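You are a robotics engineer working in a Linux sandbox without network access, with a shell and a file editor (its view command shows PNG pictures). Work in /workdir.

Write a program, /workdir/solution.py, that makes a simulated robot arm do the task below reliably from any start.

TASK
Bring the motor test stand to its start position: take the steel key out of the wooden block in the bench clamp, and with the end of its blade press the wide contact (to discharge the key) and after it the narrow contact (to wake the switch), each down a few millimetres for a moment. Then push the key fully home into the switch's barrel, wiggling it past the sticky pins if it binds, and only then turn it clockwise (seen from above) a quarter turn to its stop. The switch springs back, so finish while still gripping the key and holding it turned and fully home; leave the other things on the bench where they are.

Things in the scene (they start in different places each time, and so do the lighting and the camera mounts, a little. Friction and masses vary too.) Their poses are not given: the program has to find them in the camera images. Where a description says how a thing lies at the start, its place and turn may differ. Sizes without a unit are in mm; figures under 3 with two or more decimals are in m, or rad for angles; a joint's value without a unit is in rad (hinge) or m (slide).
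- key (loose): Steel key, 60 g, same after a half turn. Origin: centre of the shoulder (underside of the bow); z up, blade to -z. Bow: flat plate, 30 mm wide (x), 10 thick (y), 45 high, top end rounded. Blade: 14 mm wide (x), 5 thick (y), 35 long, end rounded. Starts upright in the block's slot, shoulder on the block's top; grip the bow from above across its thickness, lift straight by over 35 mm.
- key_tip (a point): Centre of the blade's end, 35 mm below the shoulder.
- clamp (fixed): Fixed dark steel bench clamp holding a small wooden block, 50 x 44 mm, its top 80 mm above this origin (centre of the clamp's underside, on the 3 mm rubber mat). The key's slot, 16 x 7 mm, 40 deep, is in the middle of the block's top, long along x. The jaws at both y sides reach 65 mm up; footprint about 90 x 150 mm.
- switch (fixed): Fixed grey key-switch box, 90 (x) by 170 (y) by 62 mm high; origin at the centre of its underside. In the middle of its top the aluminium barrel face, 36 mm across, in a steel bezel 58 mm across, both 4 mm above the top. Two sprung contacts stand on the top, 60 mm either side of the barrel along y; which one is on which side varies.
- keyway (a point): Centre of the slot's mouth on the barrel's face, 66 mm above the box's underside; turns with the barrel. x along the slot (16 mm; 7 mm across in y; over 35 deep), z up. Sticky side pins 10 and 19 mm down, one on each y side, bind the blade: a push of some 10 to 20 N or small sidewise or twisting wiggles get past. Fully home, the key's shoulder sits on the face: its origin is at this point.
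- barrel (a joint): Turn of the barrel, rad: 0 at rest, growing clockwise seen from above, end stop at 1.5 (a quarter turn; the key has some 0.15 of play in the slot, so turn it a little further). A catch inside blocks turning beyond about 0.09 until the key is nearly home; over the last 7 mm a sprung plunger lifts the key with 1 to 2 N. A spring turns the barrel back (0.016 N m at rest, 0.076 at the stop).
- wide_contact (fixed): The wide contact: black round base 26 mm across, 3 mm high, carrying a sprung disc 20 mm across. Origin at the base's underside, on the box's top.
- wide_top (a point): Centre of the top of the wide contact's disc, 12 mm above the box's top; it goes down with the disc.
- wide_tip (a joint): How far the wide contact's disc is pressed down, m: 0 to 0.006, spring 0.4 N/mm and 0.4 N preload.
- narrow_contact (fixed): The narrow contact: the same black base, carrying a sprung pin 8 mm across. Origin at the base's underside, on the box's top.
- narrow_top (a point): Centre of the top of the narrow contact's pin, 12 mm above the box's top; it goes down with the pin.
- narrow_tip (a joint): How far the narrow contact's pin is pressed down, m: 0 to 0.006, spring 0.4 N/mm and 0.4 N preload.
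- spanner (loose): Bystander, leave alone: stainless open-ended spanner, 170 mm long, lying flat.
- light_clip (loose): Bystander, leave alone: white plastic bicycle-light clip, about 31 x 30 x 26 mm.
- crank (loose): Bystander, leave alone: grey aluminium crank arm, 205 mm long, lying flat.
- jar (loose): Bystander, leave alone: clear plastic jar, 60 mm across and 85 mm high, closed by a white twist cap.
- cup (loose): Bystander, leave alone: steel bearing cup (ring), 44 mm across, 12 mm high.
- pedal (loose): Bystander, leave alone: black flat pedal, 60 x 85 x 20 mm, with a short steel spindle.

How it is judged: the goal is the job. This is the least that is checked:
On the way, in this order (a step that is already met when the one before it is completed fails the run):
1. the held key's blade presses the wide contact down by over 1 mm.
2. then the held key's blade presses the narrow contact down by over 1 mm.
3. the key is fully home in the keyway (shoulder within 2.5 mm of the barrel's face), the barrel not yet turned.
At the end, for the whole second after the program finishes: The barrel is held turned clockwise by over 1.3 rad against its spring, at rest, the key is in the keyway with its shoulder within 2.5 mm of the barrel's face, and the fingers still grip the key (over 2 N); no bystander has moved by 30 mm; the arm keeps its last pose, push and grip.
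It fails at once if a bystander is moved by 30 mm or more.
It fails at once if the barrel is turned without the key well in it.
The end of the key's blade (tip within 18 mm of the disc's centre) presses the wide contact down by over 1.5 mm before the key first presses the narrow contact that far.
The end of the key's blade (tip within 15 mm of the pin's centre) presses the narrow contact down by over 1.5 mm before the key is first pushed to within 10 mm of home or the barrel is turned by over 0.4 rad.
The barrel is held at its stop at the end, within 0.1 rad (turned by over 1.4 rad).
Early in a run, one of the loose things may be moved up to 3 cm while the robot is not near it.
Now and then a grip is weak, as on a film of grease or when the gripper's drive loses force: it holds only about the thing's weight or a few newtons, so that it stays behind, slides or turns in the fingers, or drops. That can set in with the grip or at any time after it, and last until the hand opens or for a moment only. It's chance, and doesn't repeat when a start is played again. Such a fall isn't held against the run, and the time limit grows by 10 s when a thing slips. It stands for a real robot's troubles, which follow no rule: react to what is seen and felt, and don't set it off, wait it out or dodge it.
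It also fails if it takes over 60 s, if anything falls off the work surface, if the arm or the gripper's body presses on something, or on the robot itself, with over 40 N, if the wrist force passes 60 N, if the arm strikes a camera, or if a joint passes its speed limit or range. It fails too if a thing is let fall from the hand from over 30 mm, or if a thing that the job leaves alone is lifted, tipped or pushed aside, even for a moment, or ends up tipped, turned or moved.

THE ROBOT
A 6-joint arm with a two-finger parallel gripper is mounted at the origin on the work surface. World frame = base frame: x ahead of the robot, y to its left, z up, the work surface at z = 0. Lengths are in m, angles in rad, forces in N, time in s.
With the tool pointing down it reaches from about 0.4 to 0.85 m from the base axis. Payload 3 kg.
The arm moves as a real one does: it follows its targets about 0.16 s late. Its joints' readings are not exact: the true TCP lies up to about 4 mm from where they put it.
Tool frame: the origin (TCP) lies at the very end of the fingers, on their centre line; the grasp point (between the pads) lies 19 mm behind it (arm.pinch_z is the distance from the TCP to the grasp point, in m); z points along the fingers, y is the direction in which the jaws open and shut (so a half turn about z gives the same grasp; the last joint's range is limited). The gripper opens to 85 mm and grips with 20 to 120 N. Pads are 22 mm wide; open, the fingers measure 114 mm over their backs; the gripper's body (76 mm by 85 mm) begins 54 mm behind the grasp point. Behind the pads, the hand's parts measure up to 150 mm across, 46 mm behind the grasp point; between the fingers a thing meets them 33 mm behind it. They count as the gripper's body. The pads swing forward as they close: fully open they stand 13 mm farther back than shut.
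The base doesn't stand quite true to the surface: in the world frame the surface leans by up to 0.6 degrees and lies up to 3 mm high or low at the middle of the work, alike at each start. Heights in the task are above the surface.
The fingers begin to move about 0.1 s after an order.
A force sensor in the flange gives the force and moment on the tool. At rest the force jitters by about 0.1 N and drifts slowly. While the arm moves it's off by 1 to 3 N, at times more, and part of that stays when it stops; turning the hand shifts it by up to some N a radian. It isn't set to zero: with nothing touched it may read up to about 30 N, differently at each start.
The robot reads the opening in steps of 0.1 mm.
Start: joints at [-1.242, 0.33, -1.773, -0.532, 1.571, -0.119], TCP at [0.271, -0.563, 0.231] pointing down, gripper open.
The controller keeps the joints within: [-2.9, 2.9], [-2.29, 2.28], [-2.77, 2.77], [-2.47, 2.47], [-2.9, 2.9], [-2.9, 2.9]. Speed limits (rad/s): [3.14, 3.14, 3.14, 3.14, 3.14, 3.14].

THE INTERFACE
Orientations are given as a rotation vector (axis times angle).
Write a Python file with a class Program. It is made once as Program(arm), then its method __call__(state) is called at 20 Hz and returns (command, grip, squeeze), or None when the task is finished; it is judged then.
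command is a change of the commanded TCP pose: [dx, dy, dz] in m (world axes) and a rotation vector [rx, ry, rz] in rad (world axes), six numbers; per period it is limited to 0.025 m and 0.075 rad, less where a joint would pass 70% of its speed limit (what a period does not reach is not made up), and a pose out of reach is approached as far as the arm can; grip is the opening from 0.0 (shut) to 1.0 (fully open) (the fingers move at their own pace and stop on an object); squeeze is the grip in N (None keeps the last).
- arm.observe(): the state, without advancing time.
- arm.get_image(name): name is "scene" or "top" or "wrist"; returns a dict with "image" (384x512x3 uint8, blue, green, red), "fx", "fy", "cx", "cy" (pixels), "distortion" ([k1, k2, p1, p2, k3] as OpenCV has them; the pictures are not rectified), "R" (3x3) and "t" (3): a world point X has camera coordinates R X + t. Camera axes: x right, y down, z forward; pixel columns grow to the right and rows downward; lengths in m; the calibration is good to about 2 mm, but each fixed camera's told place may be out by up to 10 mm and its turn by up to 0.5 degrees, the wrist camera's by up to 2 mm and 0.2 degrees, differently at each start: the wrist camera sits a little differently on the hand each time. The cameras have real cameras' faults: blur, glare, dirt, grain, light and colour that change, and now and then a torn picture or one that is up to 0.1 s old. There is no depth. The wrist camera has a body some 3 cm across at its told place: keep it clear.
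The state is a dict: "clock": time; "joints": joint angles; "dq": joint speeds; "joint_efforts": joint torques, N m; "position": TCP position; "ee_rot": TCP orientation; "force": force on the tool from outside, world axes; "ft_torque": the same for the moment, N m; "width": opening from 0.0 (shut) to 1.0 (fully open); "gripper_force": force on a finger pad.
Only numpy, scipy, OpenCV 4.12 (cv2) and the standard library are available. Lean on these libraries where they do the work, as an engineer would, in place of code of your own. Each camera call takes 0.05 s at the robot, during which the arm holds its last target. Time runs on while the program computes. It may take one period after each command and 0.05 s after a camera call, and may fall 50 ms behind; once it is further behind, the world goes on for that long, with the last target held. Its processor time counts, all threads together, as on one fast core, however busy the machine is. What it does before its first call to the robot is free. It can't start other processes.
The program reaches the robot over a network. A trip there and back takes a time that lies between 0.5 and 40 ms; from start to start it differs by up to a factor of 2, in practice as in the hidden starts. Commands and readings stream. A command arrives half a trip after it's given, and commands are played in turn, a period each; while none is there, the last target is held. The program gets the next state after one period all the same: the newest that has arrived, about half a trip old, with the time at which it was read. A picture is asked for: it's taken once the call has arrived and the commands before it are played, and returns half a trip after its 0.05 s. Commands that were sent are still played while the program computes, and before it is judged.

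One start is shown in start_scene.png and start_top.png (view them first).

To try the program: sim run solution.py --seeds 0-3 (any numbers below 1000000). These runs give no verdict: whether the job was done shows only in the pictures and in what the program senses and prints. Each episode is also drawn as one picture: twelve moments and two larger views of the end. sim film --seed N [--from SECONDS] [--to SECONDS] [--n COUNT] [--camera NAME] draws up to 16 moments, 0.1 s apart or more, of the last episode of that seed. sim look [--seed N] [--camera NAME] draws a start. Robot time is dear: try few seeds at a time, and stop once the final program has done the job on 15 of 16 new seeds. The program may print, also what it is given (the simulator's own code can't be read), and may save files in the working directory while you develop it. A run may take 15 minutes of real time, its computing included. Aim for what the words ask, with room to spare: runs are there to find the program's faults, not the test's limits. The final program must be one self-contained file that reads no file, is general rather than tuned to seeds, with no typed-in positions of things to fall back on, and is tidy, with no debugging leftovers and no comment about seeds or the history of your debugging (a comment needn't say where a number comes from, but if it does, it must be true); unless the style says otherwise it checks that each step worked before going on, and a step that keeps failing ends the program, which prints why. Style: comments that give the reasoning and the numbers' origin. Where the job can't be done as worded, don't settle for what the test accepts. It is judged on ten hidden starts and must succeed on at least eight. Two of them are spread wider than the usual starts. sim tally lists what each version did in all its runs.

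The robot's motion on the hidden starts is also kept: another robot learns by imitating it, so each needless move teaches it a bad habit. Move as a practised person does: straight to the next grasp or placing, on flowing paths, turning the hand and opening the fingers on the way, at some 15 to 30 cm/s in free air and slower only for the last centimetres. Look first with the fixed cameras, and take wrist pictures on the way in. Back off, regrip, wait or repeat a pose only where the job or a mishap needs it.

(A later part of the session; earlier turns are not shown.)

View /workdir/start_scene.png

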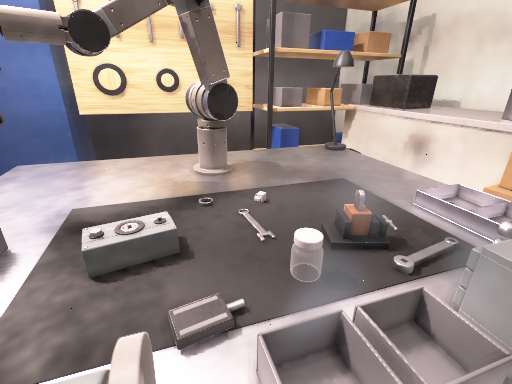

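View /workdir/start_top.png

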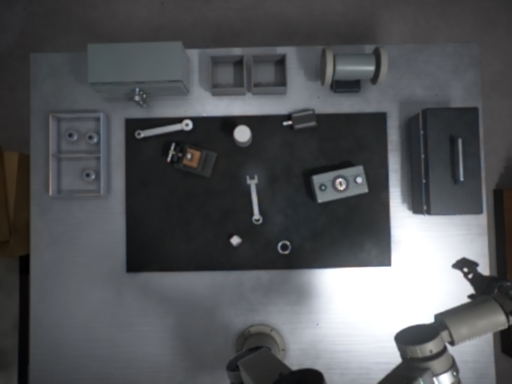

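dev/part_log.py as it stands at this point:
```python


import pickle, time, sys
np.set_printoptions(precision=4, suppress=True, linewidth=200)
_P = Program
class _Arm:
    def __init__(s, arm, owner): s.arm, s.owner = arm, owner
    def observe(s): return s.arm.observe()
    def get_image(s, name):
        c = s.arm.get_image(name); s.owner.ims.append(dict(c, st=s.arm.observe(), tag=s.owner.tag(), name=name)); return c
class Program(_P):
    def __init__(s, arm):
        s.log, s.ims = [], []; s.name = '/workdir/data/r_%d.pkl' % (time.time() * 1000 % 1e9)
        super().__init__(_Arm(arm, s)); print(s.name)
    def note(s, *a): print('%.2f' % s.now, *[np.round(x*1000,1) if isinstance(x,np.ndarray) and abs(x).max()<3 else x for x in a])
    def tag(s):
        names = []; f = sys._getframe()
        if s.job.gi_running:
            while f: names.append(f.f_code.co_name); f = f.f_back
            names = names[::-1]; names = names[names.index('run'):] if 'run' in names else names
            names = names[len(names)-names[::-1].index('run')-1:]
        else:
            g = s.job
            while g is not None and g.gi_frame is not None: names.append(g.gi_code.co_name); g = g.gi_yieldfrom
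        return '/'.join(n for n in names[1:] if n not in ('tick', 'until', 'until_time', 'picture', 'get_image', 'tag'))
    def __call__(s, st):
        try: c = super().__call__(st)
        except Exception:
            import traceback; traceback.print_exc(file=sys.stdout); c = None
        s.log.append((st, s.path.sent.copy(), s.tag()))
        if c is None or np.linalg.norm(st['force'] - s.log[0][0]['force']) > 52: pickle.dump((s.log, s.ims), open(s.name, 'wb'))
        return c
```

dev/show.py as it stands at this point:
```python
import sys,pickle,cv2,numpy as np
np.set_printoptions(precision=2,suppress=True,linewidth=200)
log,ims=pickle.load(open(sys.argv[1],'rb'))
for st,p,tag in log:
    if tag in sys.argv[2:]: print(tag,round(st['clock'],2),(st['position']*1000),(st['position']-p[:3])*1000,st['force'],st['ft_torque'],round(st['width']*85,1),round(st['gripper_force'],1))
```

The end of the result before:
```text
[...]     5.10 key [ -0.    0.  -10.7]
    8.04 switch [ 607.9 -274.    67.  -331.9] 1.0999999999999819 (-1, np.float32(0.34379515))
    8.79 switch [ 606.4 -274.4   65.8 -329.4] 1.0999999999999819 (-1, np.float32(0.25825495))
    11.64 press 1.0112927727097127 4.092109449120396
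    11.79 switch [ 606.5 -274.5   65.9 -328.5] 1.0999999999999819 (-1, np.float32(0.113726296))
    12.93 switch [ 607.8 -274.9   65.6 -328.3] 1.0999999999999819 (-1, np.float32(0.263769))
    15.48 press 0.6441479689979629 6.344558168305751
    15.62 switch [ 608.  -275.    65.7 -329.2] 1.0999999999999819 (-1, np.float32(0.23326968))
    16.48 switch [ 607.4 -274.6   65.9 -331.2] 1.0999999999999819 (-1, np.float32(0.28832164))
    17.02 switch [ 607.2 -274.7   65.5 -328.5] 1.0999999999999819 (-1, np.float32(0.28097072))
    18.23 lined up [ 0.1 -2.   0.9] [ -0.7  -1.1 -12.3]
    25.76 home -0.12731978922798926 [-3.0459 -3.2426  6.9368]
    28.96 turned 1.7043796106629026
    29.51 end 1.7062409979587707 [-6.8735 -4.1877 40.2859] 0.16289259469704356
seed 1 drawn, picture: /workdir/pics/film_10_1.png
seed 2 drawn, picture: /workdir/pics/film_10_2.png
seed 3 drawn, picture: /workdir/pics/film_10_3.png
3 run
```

```bash
cd /workdir; ls -la data/r_*; sim film --seed 1 --from 5 --to 9.7 --n 16 --camera wrist
```

View /workdir/pics/film_10_1.png

```text
-rw-r--r-- 1 agent agent 10950693 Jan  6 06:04 data/r_215455383.pkl
-rw-r--r-- 1 agent agent 10234014 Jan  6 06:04 data/r_215455386.pkl
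picture: /workdir/pics/part_0_1.png
```

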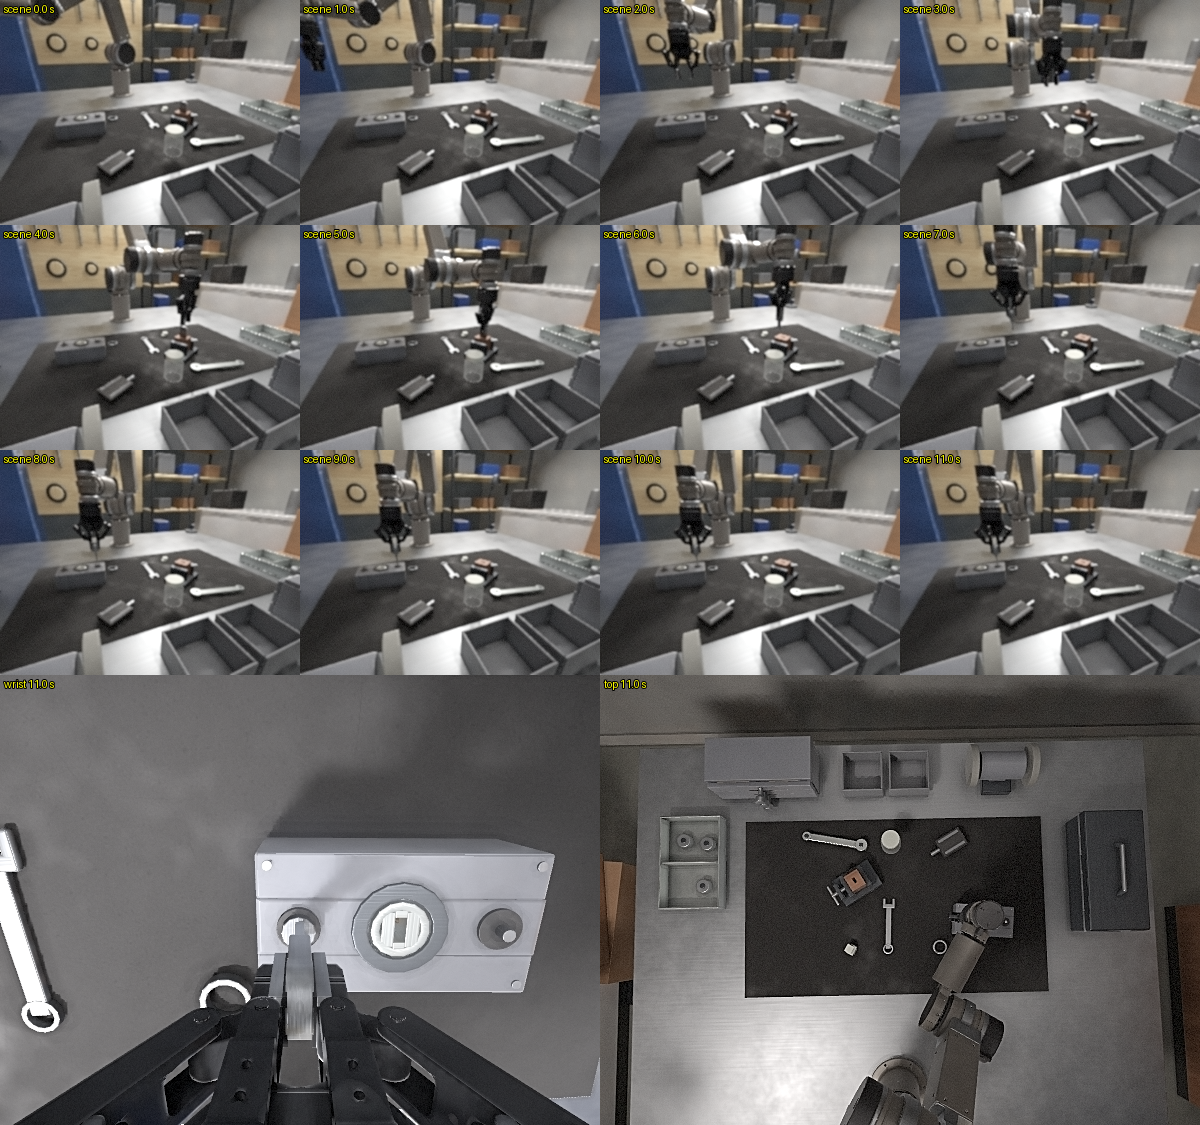

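View /workdir/pics/part_0_1.png

```bash
cd /workdir; sed -i "s|(time.time() \* 1000 % 1e9)|int.from_bytes(__import__('os').urandom(3),'big')|" dev/part_log.py; sed -i 's/if tag in sys.argv\[2:\]/if tag.split("\/")[0] in sys.argv[2:]/' dev/show.py; python3 dev/show.py data/r_215455386.pkl grasp lift carry press hop line_up insert turn | awk 'NR%2==0'
```

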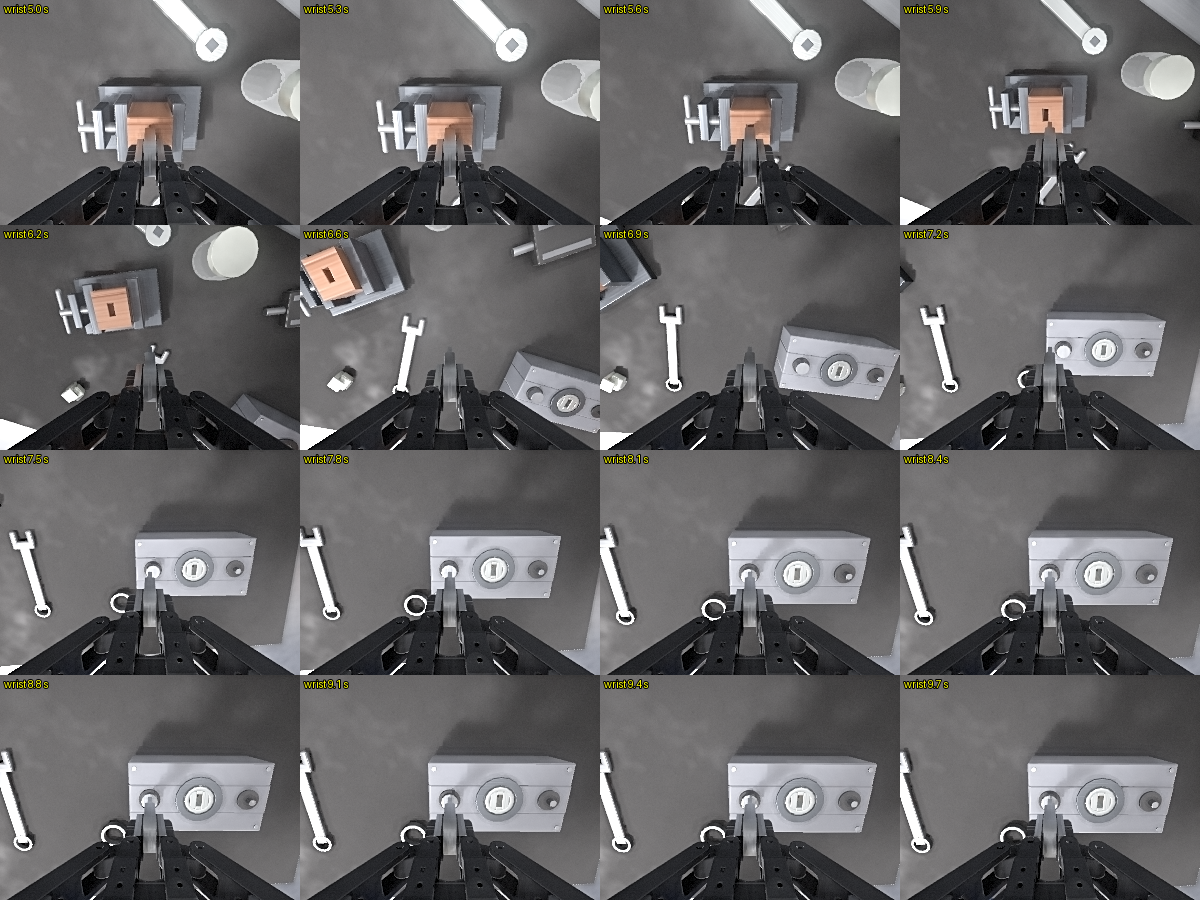

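```text
grasp 3.51 [ 632.36 -132.02  100.76] [1.58 3.48 9.44] [  0.14  -2.1  -11.88] [ 0.2  -0.08  0.03] 40.0 0.0
grasp 3.61 [ 631.59 -133.53   95.54] [0.87 1.8  4.24] [ -0.11  -2.07 -11.42] [ 0.17 -0.07  0.03] 40.0 0.0
grasp 3.71 [ 631.3  -134.9    93.22] [0.6  0.37 1.93] [ -0.3   -1.97 -11.65] [ 0.18 -0.07  0.01] 40.0 0.0
grasp 3.9 [ 630.95 -135.51   92.15] [ 0.25 -0.23  0.85] [ -0.33  -1.74 -11.25] [ 0.16 -0.07 -0.  ] 26.7 0.0
grasp 4.0 [ 630.88 -135.52   92.05] [ 0.18 -0.25  0.75] [  0.8    1.16 -10.7 ] [ 0.53 -0.2   0.01] 11.8 0.6
lift 4.1 [ 631.03 -135.5    92.2 ] [-0.57  0.12 -0.05] [ 1.09  2.42 -9.65] [ 1.09 -0.27  0.03] 8.7 79.1
lift 4.3 [ 631.01 -135.48   92.17] [-2.95  0.63 -1.96] [ 1.1   2.53 -9.45] [ 1.17 -0.28  0.02] 8.7 79.2
lift 4.4 [ 631.06 -135.49   92.11] [-2.9   0.63 -8.3 ] [-1.43  4.04  5.02] [1.39 0.24 0.03] 8.7 81.1
lift 4.5 [ 631.16 -135.54   92.14] [ -2.79   0.58 -19.53] [-0.17  3.85 -5.26] [ 1.28 -0.04  0.02] 8.7 80.0
lift 4.6 [ 630.56 -135.34   92.31] [ -3.01   0.7  -33.86] [  2.92   2.34 -12.22] [ 1.08 -0.62  0.02] 8.7 79.0
carry 4.7 [ 630.07 -135.2    98.99] [ -1.99   0.4  -41.7 ] [  6.29  -0.76 -14.11] [ 0.53 -1.52  0.02] 8.7 78.4
carry 4.8 [ 630.03 -135.24  111.31] [ -0.64  -2.47 -40.63] [  6.29  -1.7  -14.56] [ 0.11 -1.54 -0.  ] 8.7 78.7
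carry 4.9 [ 629.56 -135.09  125.4 ] [  0.29 -11.28 -32.82] [  4.58  -3.51 -12.54] [-0.12 -1.19  0.  ] 8.7 78.9
carry 5.0 [ 627.49 -134.4   137.03] [  0.75 -27.35 -23.07] [ -0.64  -1.72 -14.4 ] [ 0.18 -0.07  0.  ] 8.7 78.9
carry 5.1 [ 626.9  -130.9   148.24] [  3.65 -46.93 -11.94] [ -0.02  -3.74 -13.8 ] [ 0.11 -0.06  0.02] 8.7 78.9
carry 5.2 [ 628.92 -117.97  158.22] [  9.54 -59.61  -1.96] [  0.37  -3.21 -11.94] [ 0.11 -0.13  0.  ] 8.7 78.9
carry 5.3 [625.63 -97.14 159.54] [ 10.13 -64.48  -0.64] [ -0.42  -2.18 -12.85] [ 0.15 -0.09  0.  ] 8.7 78.9
carry 5.4 [620.94 -72.83 158.51] [  9.32 -65.88  -1.66] [ -0.39  -1.11 -12.41] [ 0.16 -0.07  0.02] 8.7 78.9
carry 5.5 [617.48 -47.66 158.83] [  9.74 -66.42  -1.35] [ -1.35  -2.29 -12.63] [ 0.18 -0.1   0.  ] 8.7 78.9
carry 5.6 [613.75 -22.08 158.87] [  9.88 -66.56  -1.31] [ -0.23  -1.23 -11.93] [ 0.19 -0.07  0.03] 8.7 78.9
carry 5.7 [609.97   3.6  158.86] [  9.98 -66.58  -1.31] [  0.53  -2.21 -12.04] [ 0.16 -0.09  0.01] 8.7 78.9
carry 5.8 [606.23  29.3  158.9 ] [ 10.11 -66.6   -1.27] [  0.08  -2.33 -12.66] [ 0.17 -0.11  0.01] 8.7 78.9
carry 5.9 [602.45  55.03 158.9 ] [ 10.22 -66.58  -1.28] [ -0.2   -2.75 -12.17] [ 0.17 -0.1  -0.01] 8.7 78.9
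carry/spot_switch 6.0 [598.67  80.73 158.9 ] [ 11.81 -76.47  -1.28] [ -0.23  -2.48 -12.64] [ 0.17 -0.08  0.03] 8.7 78.9
carry 6.2 [588.9  134.51 158.94] [  6.11 -44.99  -0.77] [  0.41   0.13 -12.66] [ 0.32 -0.07  0.02] 8.7 78.9
carry 6.3 [585.49 151.52 159.65] [  7.08 -35.79   2.84] [  0.74  -3.22 -12.84] [ 0.15 -0.09  0.03] 8.7 78.9
carry 6.4 [582.91 168.29 160.95] [  8.21 -22.4   10.48] [ -0.52  -1.77 -11.83] [ 0.21 -0.1   0.02] 8.7 78.9
carry 6.5 [579.58 180.1  158.79] [  5.68 -11.18  17.1 ] [ -0.81  -2.36 -12.83] [ 0.22 -0.06  0.01] 8.7 78.9
carry 6.6 [578.94 187.3  156.32] [ 5.04 -3.98 23.42] [ -0.58  -2.39 -11.69] [ 0.22 -0.09 -0.  ] 8.7 79.0
carry 6.7 [576.16 190.01 147.36] [ 2.26 -1.27 20.8 ] [  0.31  -1.76 -12.88] [ 0.19 -0.08  0.03] 8.7 79.0
press 6.8 [574.8  190.84 137.89] [ 0.88 -0.45 14.78] [  0.85  -1.73 -12.65] [ 0.19 -0.08  0.  ] 8.7 78.9
press 6.99 [573.85 191.11 125.61] [-0.39 -0.42  3.86] [ -0.19  -2.36 -12.14] [ 0.17 -0.09  0.02] 8.7 78.9
press 7.09 [573.81 191.22 123.71] [-0.76 -0.54  3.33] [ -0.42  -2.35 -12.27] [ 0.17 -0.11 -0.01] 8.7 78.9
press 7.19 [574.02 191.39 122.29] [-0.57 -0.39  2.  ] [ -0.4   -1.99 -11.5 ] [ 0.17 -0.09  0.01] 8.7 79.0
press 7.29 [574.22 191.6  120.92] [-0.38 -0.18  1.2 ] [ -0.89  -2.36 -11.09] [ 0.14 -0.07  0.01] 8.7 79.0
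press 7.39 [574.26 191.69 120.26] [-0.33 -0.09  1.2 ] [ -0.76  -1.83 -11.12] [ 0.11 -0.05  0.  ] 8.7 79.1
press 7.49 [574.42 191.78 119.88] [-0.17  0.    1.2 ] [ -0.78  -1.74 -10.87] [ 0.15 -0.05  0.  ] 8.7 79.1
press 7.59 [574.58 191.82 119.4 ] [-0.01  0.04  1.2 ] [ -0.79  -1.98 -10.49] [ 0.16 -0.03  0.01] 8.7 79.1
hop 7.69 [574.85 191.88 119.24] [ 0.26  0.1  -4.99] [-2.03 -2.43 -5.9 ] [0.09 0.22 0.01] 8.7 79.9
hop 7.88 [575.05 191.89 119.23] [  0.49   0.17 -10.63] [-1.36 -2.16 -5.4 ] [0.16 0.1  0.01] 8.7 80.1
hop 7.98 [574.79 191.85 119.45] [  1.21   2.27 -11.89] [  0.33  -1.92 -10.9 ] [ 0.2  -0.19  0.03] 8.7 79.2
hop 8.08 [572.36 191.37 121.62] [ 2.39  9.63 -9.72] [ -0.44  -1.54 -11.63] [ 0.18 -0.11  0.  ] 8.7 79.1
hop 8.18 [572.   191.29 126.42] [ 8.93 24.55 -4.93] [ -0.34  -2.5  -12.68] [ 0.17 -0.09  0.01] 8.7 79.0
hop 8.28 [570.18 188.02 129.92] [16.61 41.91 -1.43] [  0.08  -1.01 -11.81] [ 0.24 -0.13  0.01] 8.7 79.0
hop 8.38 [563.23 175.44 128.89] [19.99 51.78 -2.46] [  0.53  -1.17 -12.37] [ 0.2  -0.1   0.01] 8.7 79.0
hop 8.48 [555.64 157.6  129.29] [21.46 53.61 -2.06] [  1.02  -2.24 -12.37] [ 0.19 -0.12  0.01] 8.7 79.0
hop 8.58 [546.4  136.77 129.41] [18.42 46.26 -1.78] [  0.16  -2.45 -13.72] [ 0.18 -0.1   0.01] 8.7 79.0
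hop 8.68 [537.34 116.76 129.45] [12.3  32.64 -0.35] [  0.12  -2.2  -12.54] [ 0.15 -0.09  0.02] 8.7 79.0
hop/spot_switch 8.78 [530.19 100.86 129.37] [ 5.77 18.09  3.19] [ -0.24  -2.9  -12.69] [ 0.13 -0.07  0.02] 8.7 79.0
press 8.97 [524.68  86.05 127.8 ] [0.86 2.85 4.03] [  0.01  -2.21 -12.55] [ 0.14 -0.07  0.  ] 8.7 79.0
press 9.07 [524.56  84.06 127.83] [1.35 0.42 7.43] [ -0.56  -1.81 -12.35] [ 0.16 -0.08  0.01] 8.7 79.0
press 9.18 [524.63  83.62 127.44] [ 1.41 -0.03  8.12] [ -0.04  -2.16 -12.15] [ 0.15 -0.1   0.01] 8.7 79.0
press 9.28 [523.81  83.6  123.94] [ 0.59 -0.04  4.62] [  0.28  -2.25 -12.79] [ 0.17 -0.1   0.02] 8.7 79.0
press 9.38 [523.33  83.63 121.24] [ 0.11 -0.01  1.92] [ -0.17  -1.79 -11.42] [ 0.17 -0.14 -0.  ] 8.7 79.0
press 9.47 [523.21  83.58 120.1 ] [-0.01 -0.06  1.2 ] [  0.05  -2.19 -11.07] [ 0.18 -0.15  0.01] 8.7 79.1
press 9.57 [523.15  83.57 119.63] [-0.07 -0.07  1.2 ] [ -0.33  -2.53 -10.81] [ 0.18 -0.14  0.01] 8.7 79.1
press 9.68 [523.07  83.58 119.12] [-0.15 -0.06  1.2 ] [ -0.09  -1.87 -10.29] [ 0.17 -0.16  0.01] 8.7 79.1
hop/spot_switch 9.78 [523.21  83.6  118.78] [-0.   -0.04 -0.07] [-1.54 -2.34 -5.57] [0.13 0.23 0.01] 8.7 79.7
hop 9.97 [523.61  83.59 118.68] [ 0.39 -0.06 -8.65] [ 0.36 -1.76 -3.5 ] [ 0.31 -0.22 -0.  ] 8.7 80.2
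hop 10.07 [523.6   83.61 118.71] [ -0.07  -0.99 -11.9 ] [ 0.56 -1.57 -5.  ] [ 0.32 -0.28  0.02] 8.7 80.1
hop 10.18 [521.18  83.54 119.98] [ -5.23  -6.9  -10.8 ] [ -0.01  -1.99 -11.7 ] [ 0.17 -0.15  0.01] 8.7 79.3
hop 10.28 [520.19  83.55 123.33] [-11.85 -18.94  -7.45] [ -0.46  -2.17 -12.99] [ 0.17 -0.08  0.03] 8.7 79.2
hop 10.38 [523.84  85.38 127.09] [-15.23 -32.14  -3.69] [ -1.08  -3.46 -12.67] [ 0.12 -0.09  0.01] 8.7 79.2
hop 10.47 [530.21  94.77 132.22] [-14.77 -35.35   1.95] [ -0.98  -2.92 -12.28] [ 0.15 -0.11 -0.01] 8.7 79.1
hop 10.57 [536.59 108.67 132.85] [-11.46 -28.01   5.95] [ -0.13  -1.95 -13.07] [ 0.19 -0.11  0.01] 8.7 79.1
line_up 10.68 [542.27 122.35 131.68] [ -6.42 -15.59  14.45] [  0.59  -0.96 -12.49] [ 0.19 -0.11  0.02] 8.7 79.1
line_up 10.88 [545.65 136.09 121.48] [-3.34 -1.55  5.2 ] [ -0.8   -1.92 -12.85] [ 0.2  -0.09 -0.  ] 8.7 79.1
line_up 10.97 [547.25 137.44 118.7 ] [-1.78 -0.17  2.42] [  0.06  -2.11 -11.98] [ 0.17 -0.1   0.02] 8.7 79.1
line_up 11.17 [548.55 137.68 116.18] [-0.55  0.05 -0.1 ] [ -0.24  -1.9  -12.11] [ 0.16 -0.09  0.02] 8.7 79.1
insert 11.27 [548.74 137.72 116.08] [-0.35  0.09  1.8 ] [ -0.1   -2.1  -11.96] [ 0.16 -0.08  0.  ] 8.7 79.1
insert 11.37 [548.98 137.72 115.87] [-0.11  0.08  1.8 ] [ -0.38  -2.26 -11.93] [ 0.17 -0.08  0.01] 8.7 79.1
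insert 11.47 [549.4  137.75 115.14] [0.31 0.12 1.8 ] [ -0.47  -2.29 -12.14] [ 0.17 -0.09  0.02] 8.7 79.1
insert 11.57 [549.6  137.8  114.66] [0.5  0.17 1.8 ] [ -0.57  -2.31 -12.43] [ 0.17 -0.09  0.02] 8.7 79.1
insert 11.67 [549.81 137.8  114.17] [0.71 0.17 1.8 ] [ -0.25  -2.26 -12.42] [ 0.18 -0.1   0.02] 8.7 79.1
insert 11.77 [550.02 137.82 113.83] [0.93 0.19 1.8 ] [ -0.09  -2.12 -11.98] [ 0.17 -0.09  0.02] 8.7 79.1
insert 11.87 [550.18 137.87 113.49] [1.09 0.24 1.8 ] [  0.22  -2.14 -12.03] [ 0.17 -0.09  0.02] 8.7 79.1
insert 11.97 [550.3  137.88 113.18] [1.2  0.25 1.8 ] [  0.01  -2.12 -11.82] [ 0.17 -0.09  0.02] 8.7 79.1
insert 12.07 [550.13 137.86 112.72] [1.03 0.23 1.8 ] [  0.29  -2.22 -12.17] [ 0.17 -0.1   0.02] 8.7 79.1
insert 12.17 [549.37 137.78 111.73] [0.27 0.15 3.2 ] [ -0.07  -1.64 -12.76] [ 0.17 -0.09  0.04] 8.7 79.1
insert 12.27 [549.14 137.74 111.07] [0.05 0.11 3.2 ] [  0.16  -2.36 -12.15] [ 0.18 -0.09  0.02] 8.7 79.1
insert 12.37 [549.01 137.73 109.57] [-0.09  0.1   3.2 ] [ -0.04  -1.79 -12.2 ] [ 0.14 -0.08  0.02] 8.7 79.1
insert 12.47 [548.87 137.71 108.12] [-0.23  0.08  3.2 ] [ -0.17  -2.47 -12.2 ] [ 0.16 -0.1   0.02] 8.7 79.1
insert 12.57 [548.82 137.69 106.74] [-0.28  0.06  3.2 ] [  0.05  -2.27 -12.49] [ 0.18 -0.09  0.01] 8.7 79.1
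insert 12.67 [548.88 137.68 105.43] [-0.22  0.05  3.2 ] [-1.65 -4.43 -8.51] [-0.28  0.2   0.01] 8.7 79.5
insert 12.77 [549.08 137.37 104.24] [-0.01 -0.2   3.2 ] [-1.9  -7.51 -6.97] [-1.08  0.35  0.02] 8.7 79.6
insert 12.87 [548.67 137.38 102.44] [-0.4  -0.11  3.2 ] [-2.84 -6.96 -9.71] [-1.09  0.45  0.  ] 8.7 79.2
insert 12.97 [548.48 137.36 100.91] [-0.58 -0.06  3.2 ] [ -2.4   -7.18 -11.23] [-1.04  0.47  0.01] 8.7 79.0
insert 13.07 [548.49 137.37  99.38] [-0.57  0.    3.2 ] [ -1.88  -6.3  -11.81] [-0.88  0.39  0.01] 8.7 79.1
insert 13.17 [548.53 137.35  97.9 ] [-0.53  0.03  4.55] [ -2.48  -6.98 -10.77] [-0.95  0.45  0.02] 8.7 79.1
insert 13.36 [548.93 137.46  95.84] [-0.12  0.15  3.2 ] [-1.24 -4.28 -8.11] [-0.31  0.15  0.02] 8.7 79.6
insert 13.46 [549.35 137.52  94.81] [0.3  0.21 3.2 ] [-0.77 -3.2  -7.89] [0.04 0.   0.02] 8.7 79.5
insert 13.56 [548.94 137.54  93.12] [-0.11  0.22  3.2 ] [ 0.52 -0.22 -9.58] [ 0.63 -0.33  0.01] 8.7 79.3
insert 13.66 [548.58 137.7   91.68] [-0.47  0.38  3.2 ] [  1.3   -0.41 -10.93] [ 0.5  -0.3   0.04] 8.7 79.1
insert 13.76 [548.55 137.7   90.23] [-0.51  0.38  3.2 ] [  0.87  -0.97 -11.35] [ 0.5  -0.25  0.02] 8.7 79.1
insert 13.86 [548.58 137.72  88.79] [-0.48  0.4   4.55] [  0.85  -1.29 -10.86] [ 0.48 -0.23  0.03] 8.7 79.1
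insert 14.05 [548.56 137.73  86.37] [-0.49  0.41  3.2 ] [  0.68  -0.48 -11.18] [ 0.52 -0.26  0.02] 8.7 79.1
insert 14.15 [548.67 137.68  85.04] [-0.38  0.36  3.2 ] [ 0.53 -1.27 -9.74] [ 0.36 -0.14  0.02] 8.7 79.3
insert 14.25 [548.7 137.7  83.6] [-0.35  0.38  3.2 ] [ 0.52 -1.09 -9.89] [ 0.4  -0.2   0.02] 8.7 79.4
insert 14.35 [548.71 137.7   82.24] [-0.35  0.38  3.2 ] [-0.1  -1.16 -9.18] [ 0.41 -0.15  0.03] 8.7 79.4
insert 14.45 [548.68 137.73  80.81] [-0.37  0.41  1.99] [ 0.06 -0.99 -8.95] [ 0.41 -0.13  0.01] 8.7 79.5
insert 14.55 [548.68 137.71  79.5 ] [-0.37  0.39  1.  ] [ 0.05 -0.73 -9.49] [ 0.47 -0.19  0.01] 8.7 79.5
insert 14.65 [548.79 137.72  78.96] [-0.26  0.41  1.  ] [-2.61 -0.91 -3.62] [0.38 0.47 0.02] 8.7 80.2
turn 14.75 [549.06 137.74  78.92] [0.04 0.42 0.25] [-4.17 -2.73  1.42] [0.02 0.82 0.01] 8.7 81.0
turn 14.95 [549.25 137.75  78.88] [0.29 0.43 0.21] [-4.59 -3.95  2.75] [-0.28  0.82  0.01] 8.7 81.3
turn 15.05 [549.27 137.73  78.89] [0.36 0.41 0.22] [-4.49 -4.03  2.74] [-0.31  0.81 -0.01] 8.7 81.3
turn 15.15 [549.28 137.74  78.9 ] [0.43 0.42 0.23] [-4.37 -4.07  2.93] [-0.3   0.75  0.04] 8.7 81.2
turn 15.25 [549.28 137.76  78.92] [0.47 0.44 0.25] [-3.9  -4.02  2.15] [-0.29  0.65  0.05] 8.7 81.2
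turn 15.35 [549.27 137.74  78.9 ] [0.49 0.42 0.23] [-3.14 -4.14  2.55] [-0.3   0.5   0.06] 8.7 81.2
turn 15.45 [549.28 137.74  78.91] [0.51 0.44 0.24] [-2.52 -4.93  2.62] [-0.33  0.31  0.05] 8.7 81.2
turn 15.55 [549.28 137.72  78.9 ] [0.52 0.42 0.23] [-2.52 -4.52  2.62] [-0.32  0.32  0.06] 8.7 81.2
turn 15.65 [549.28 137.73  78.9 ] [0.52 0.45 0.23] [-2.29 -4.76  2.36] [-0.35  0.37  0.07] 8.7 81.2
turn 15.75 [549.28 137.74  78.92] [0.52 0.48 0.25] [-2.81 -4.67  2.32] [-0.39  0.3   0.08] 8.7 81.1
turn 15.85 [549.29 137.7   78.89] [0.54 0.45 0.22] [-2.38 -5.06  2.7 ] [-0.4   0.25  0.09] 8.7 81.1
turn 15.95 [549.29 137.7   78.89] [0.54 0.48 0.22] [-1.26 -5.95  2.39] [-0.42  0.22  0.11] 8.7 81.1
turn 16.05 [549.29 137.7   78.9 ] [0.56 0.51 0.23] [-2.99 -4.99  2.39] [-0.24  0.35  0.12] 8.7 81.1
turn 16.15 [549.29 137.71  78.91] [0.59 0.54 0.24] [-3.32 -5.42  1.67] [-0.22  0.35  0.11] 8.7 81.1
turn 16.25 [549.29 137.73  78.9 ] [0.6  0.59 0.23] [-3.09 -5.13  2.2 ] [-0.25  0.35  0.11] 8.7 81.1
turn 16.35 [549.28 137.71  78.91] [0.61 0.58 0.24] [-2.34 -5.08  2.63] [-0.25  0.31  0.14] 8.7 81.1
turn 16.45 [549.3  137.73  78.92] [0.64 0.62 0.25] [-3.05 -4.79  1.59] [-0.25  0.28  0.14] 8.7 81.1
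turn 16.55 [549.28 137.71  78.91] [0.63 0.63 0.24] [-2.63 -5.17  1.96] [-0.2   0.24  0.14] 8.7 81.1
turn 16.65 [549.29 137.74  78.91] [0.65 0.67 0.24] [-2.91 -4.94  1.68] [-0.23  0.21  0.15] 8.7 81.1
turn 16.75 [549.28 137.74  78.92] [0.67 0.69 0.25] [-3.45 -5.03  1.88] [-0.15  0.25  0.17] 8.7 81.1
turn 16.85 [549.29 137.74  78.92] [0.7  0.71 0.25] [-3.05 -4.92  1.72] [-0.15  0.23  0.15] 8.7 81.1
turn 16.95 [549.31 137.72  78.94] [0.75 0.7  0.27] [-3.13 -4.83  1.97] [-0.12  0.26  0.13] 8.7 81.1
turn 17.05 [549.28 137.75  78.91] [0.74 0.74 0.24] [-3.16 -4.11  1.52] [-0.06  0.23  0.15] 8.7 81.1
turn 17.15 [549.15 137.73  78.86] [0.61 0.72 0.19] [-0.6  -3.42  2.31] [ 0.01 -0.43  0.16] 8.7 81.2
turn 17.25 [549.19 137.72  78.92] [0.65 0.71 0.25] [ 0.64 -3.58  2.18] [ 0.02 -0.55  0.15] 8.7 81.2
turn 17.35 [549.17 137.71  78.88] [0.63 0.7  0.21] [ 0.34 -3.04  2.62] [-0.01 -0.54  0.15] 8.7 81.2
turn 17.45 [549.18 137.69  78.89] [0.64 0.68 0.22] [ 0.88 -3.46  1.58] [-0.02 -0.61  0.15] 8.7 81.1
turn 17.55 [549.16 137.74  78.89] [0.62 0.73 0.22] [ 0.58 -3.69  2.17] [-0.05 -0.56  0.15] 8.7 81.1
turn 17.65 [549.17 137.72  78.88] [0.62 0.7  0.21] [ 0.55 -4.17  2.58] [-0.07 -0.5   0.17] 8.7 81.2
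turn 17.75 [549.14 137.7   78.88] [0.6  0.69 0.21] [ 0.01 -4.34  1.95] [-0.15 -0.48  0.24] 8.7 81.2
turn 17.85 [549.19 137.71  78.91] [0.64 0.71 0.24] [ 0.09 -5.15  2.8 ] [-0.29 -0.47  0.33] 8.7 81.2
turn 17.95 [549.15 137.69  78.87] [0.61 0.69 0.2 ] [ 0.05 -5.52  2.35] [-0.37 -0.48  0.39] 8.7 81.2
turn 18.05 [549.18 137.71  78.9 ] [0.64 0.71 0.23] [ 0.28 -5.59  2.76] [-0.37 -0.42  0.32] 8.7 81.2
turn 18.15 [549.16 137.7   78.88] [0.61 0.7  0.21] [-0.12 -5.49  2.66] [-0.38 -0.38  0.26] 8.7 81.2
```

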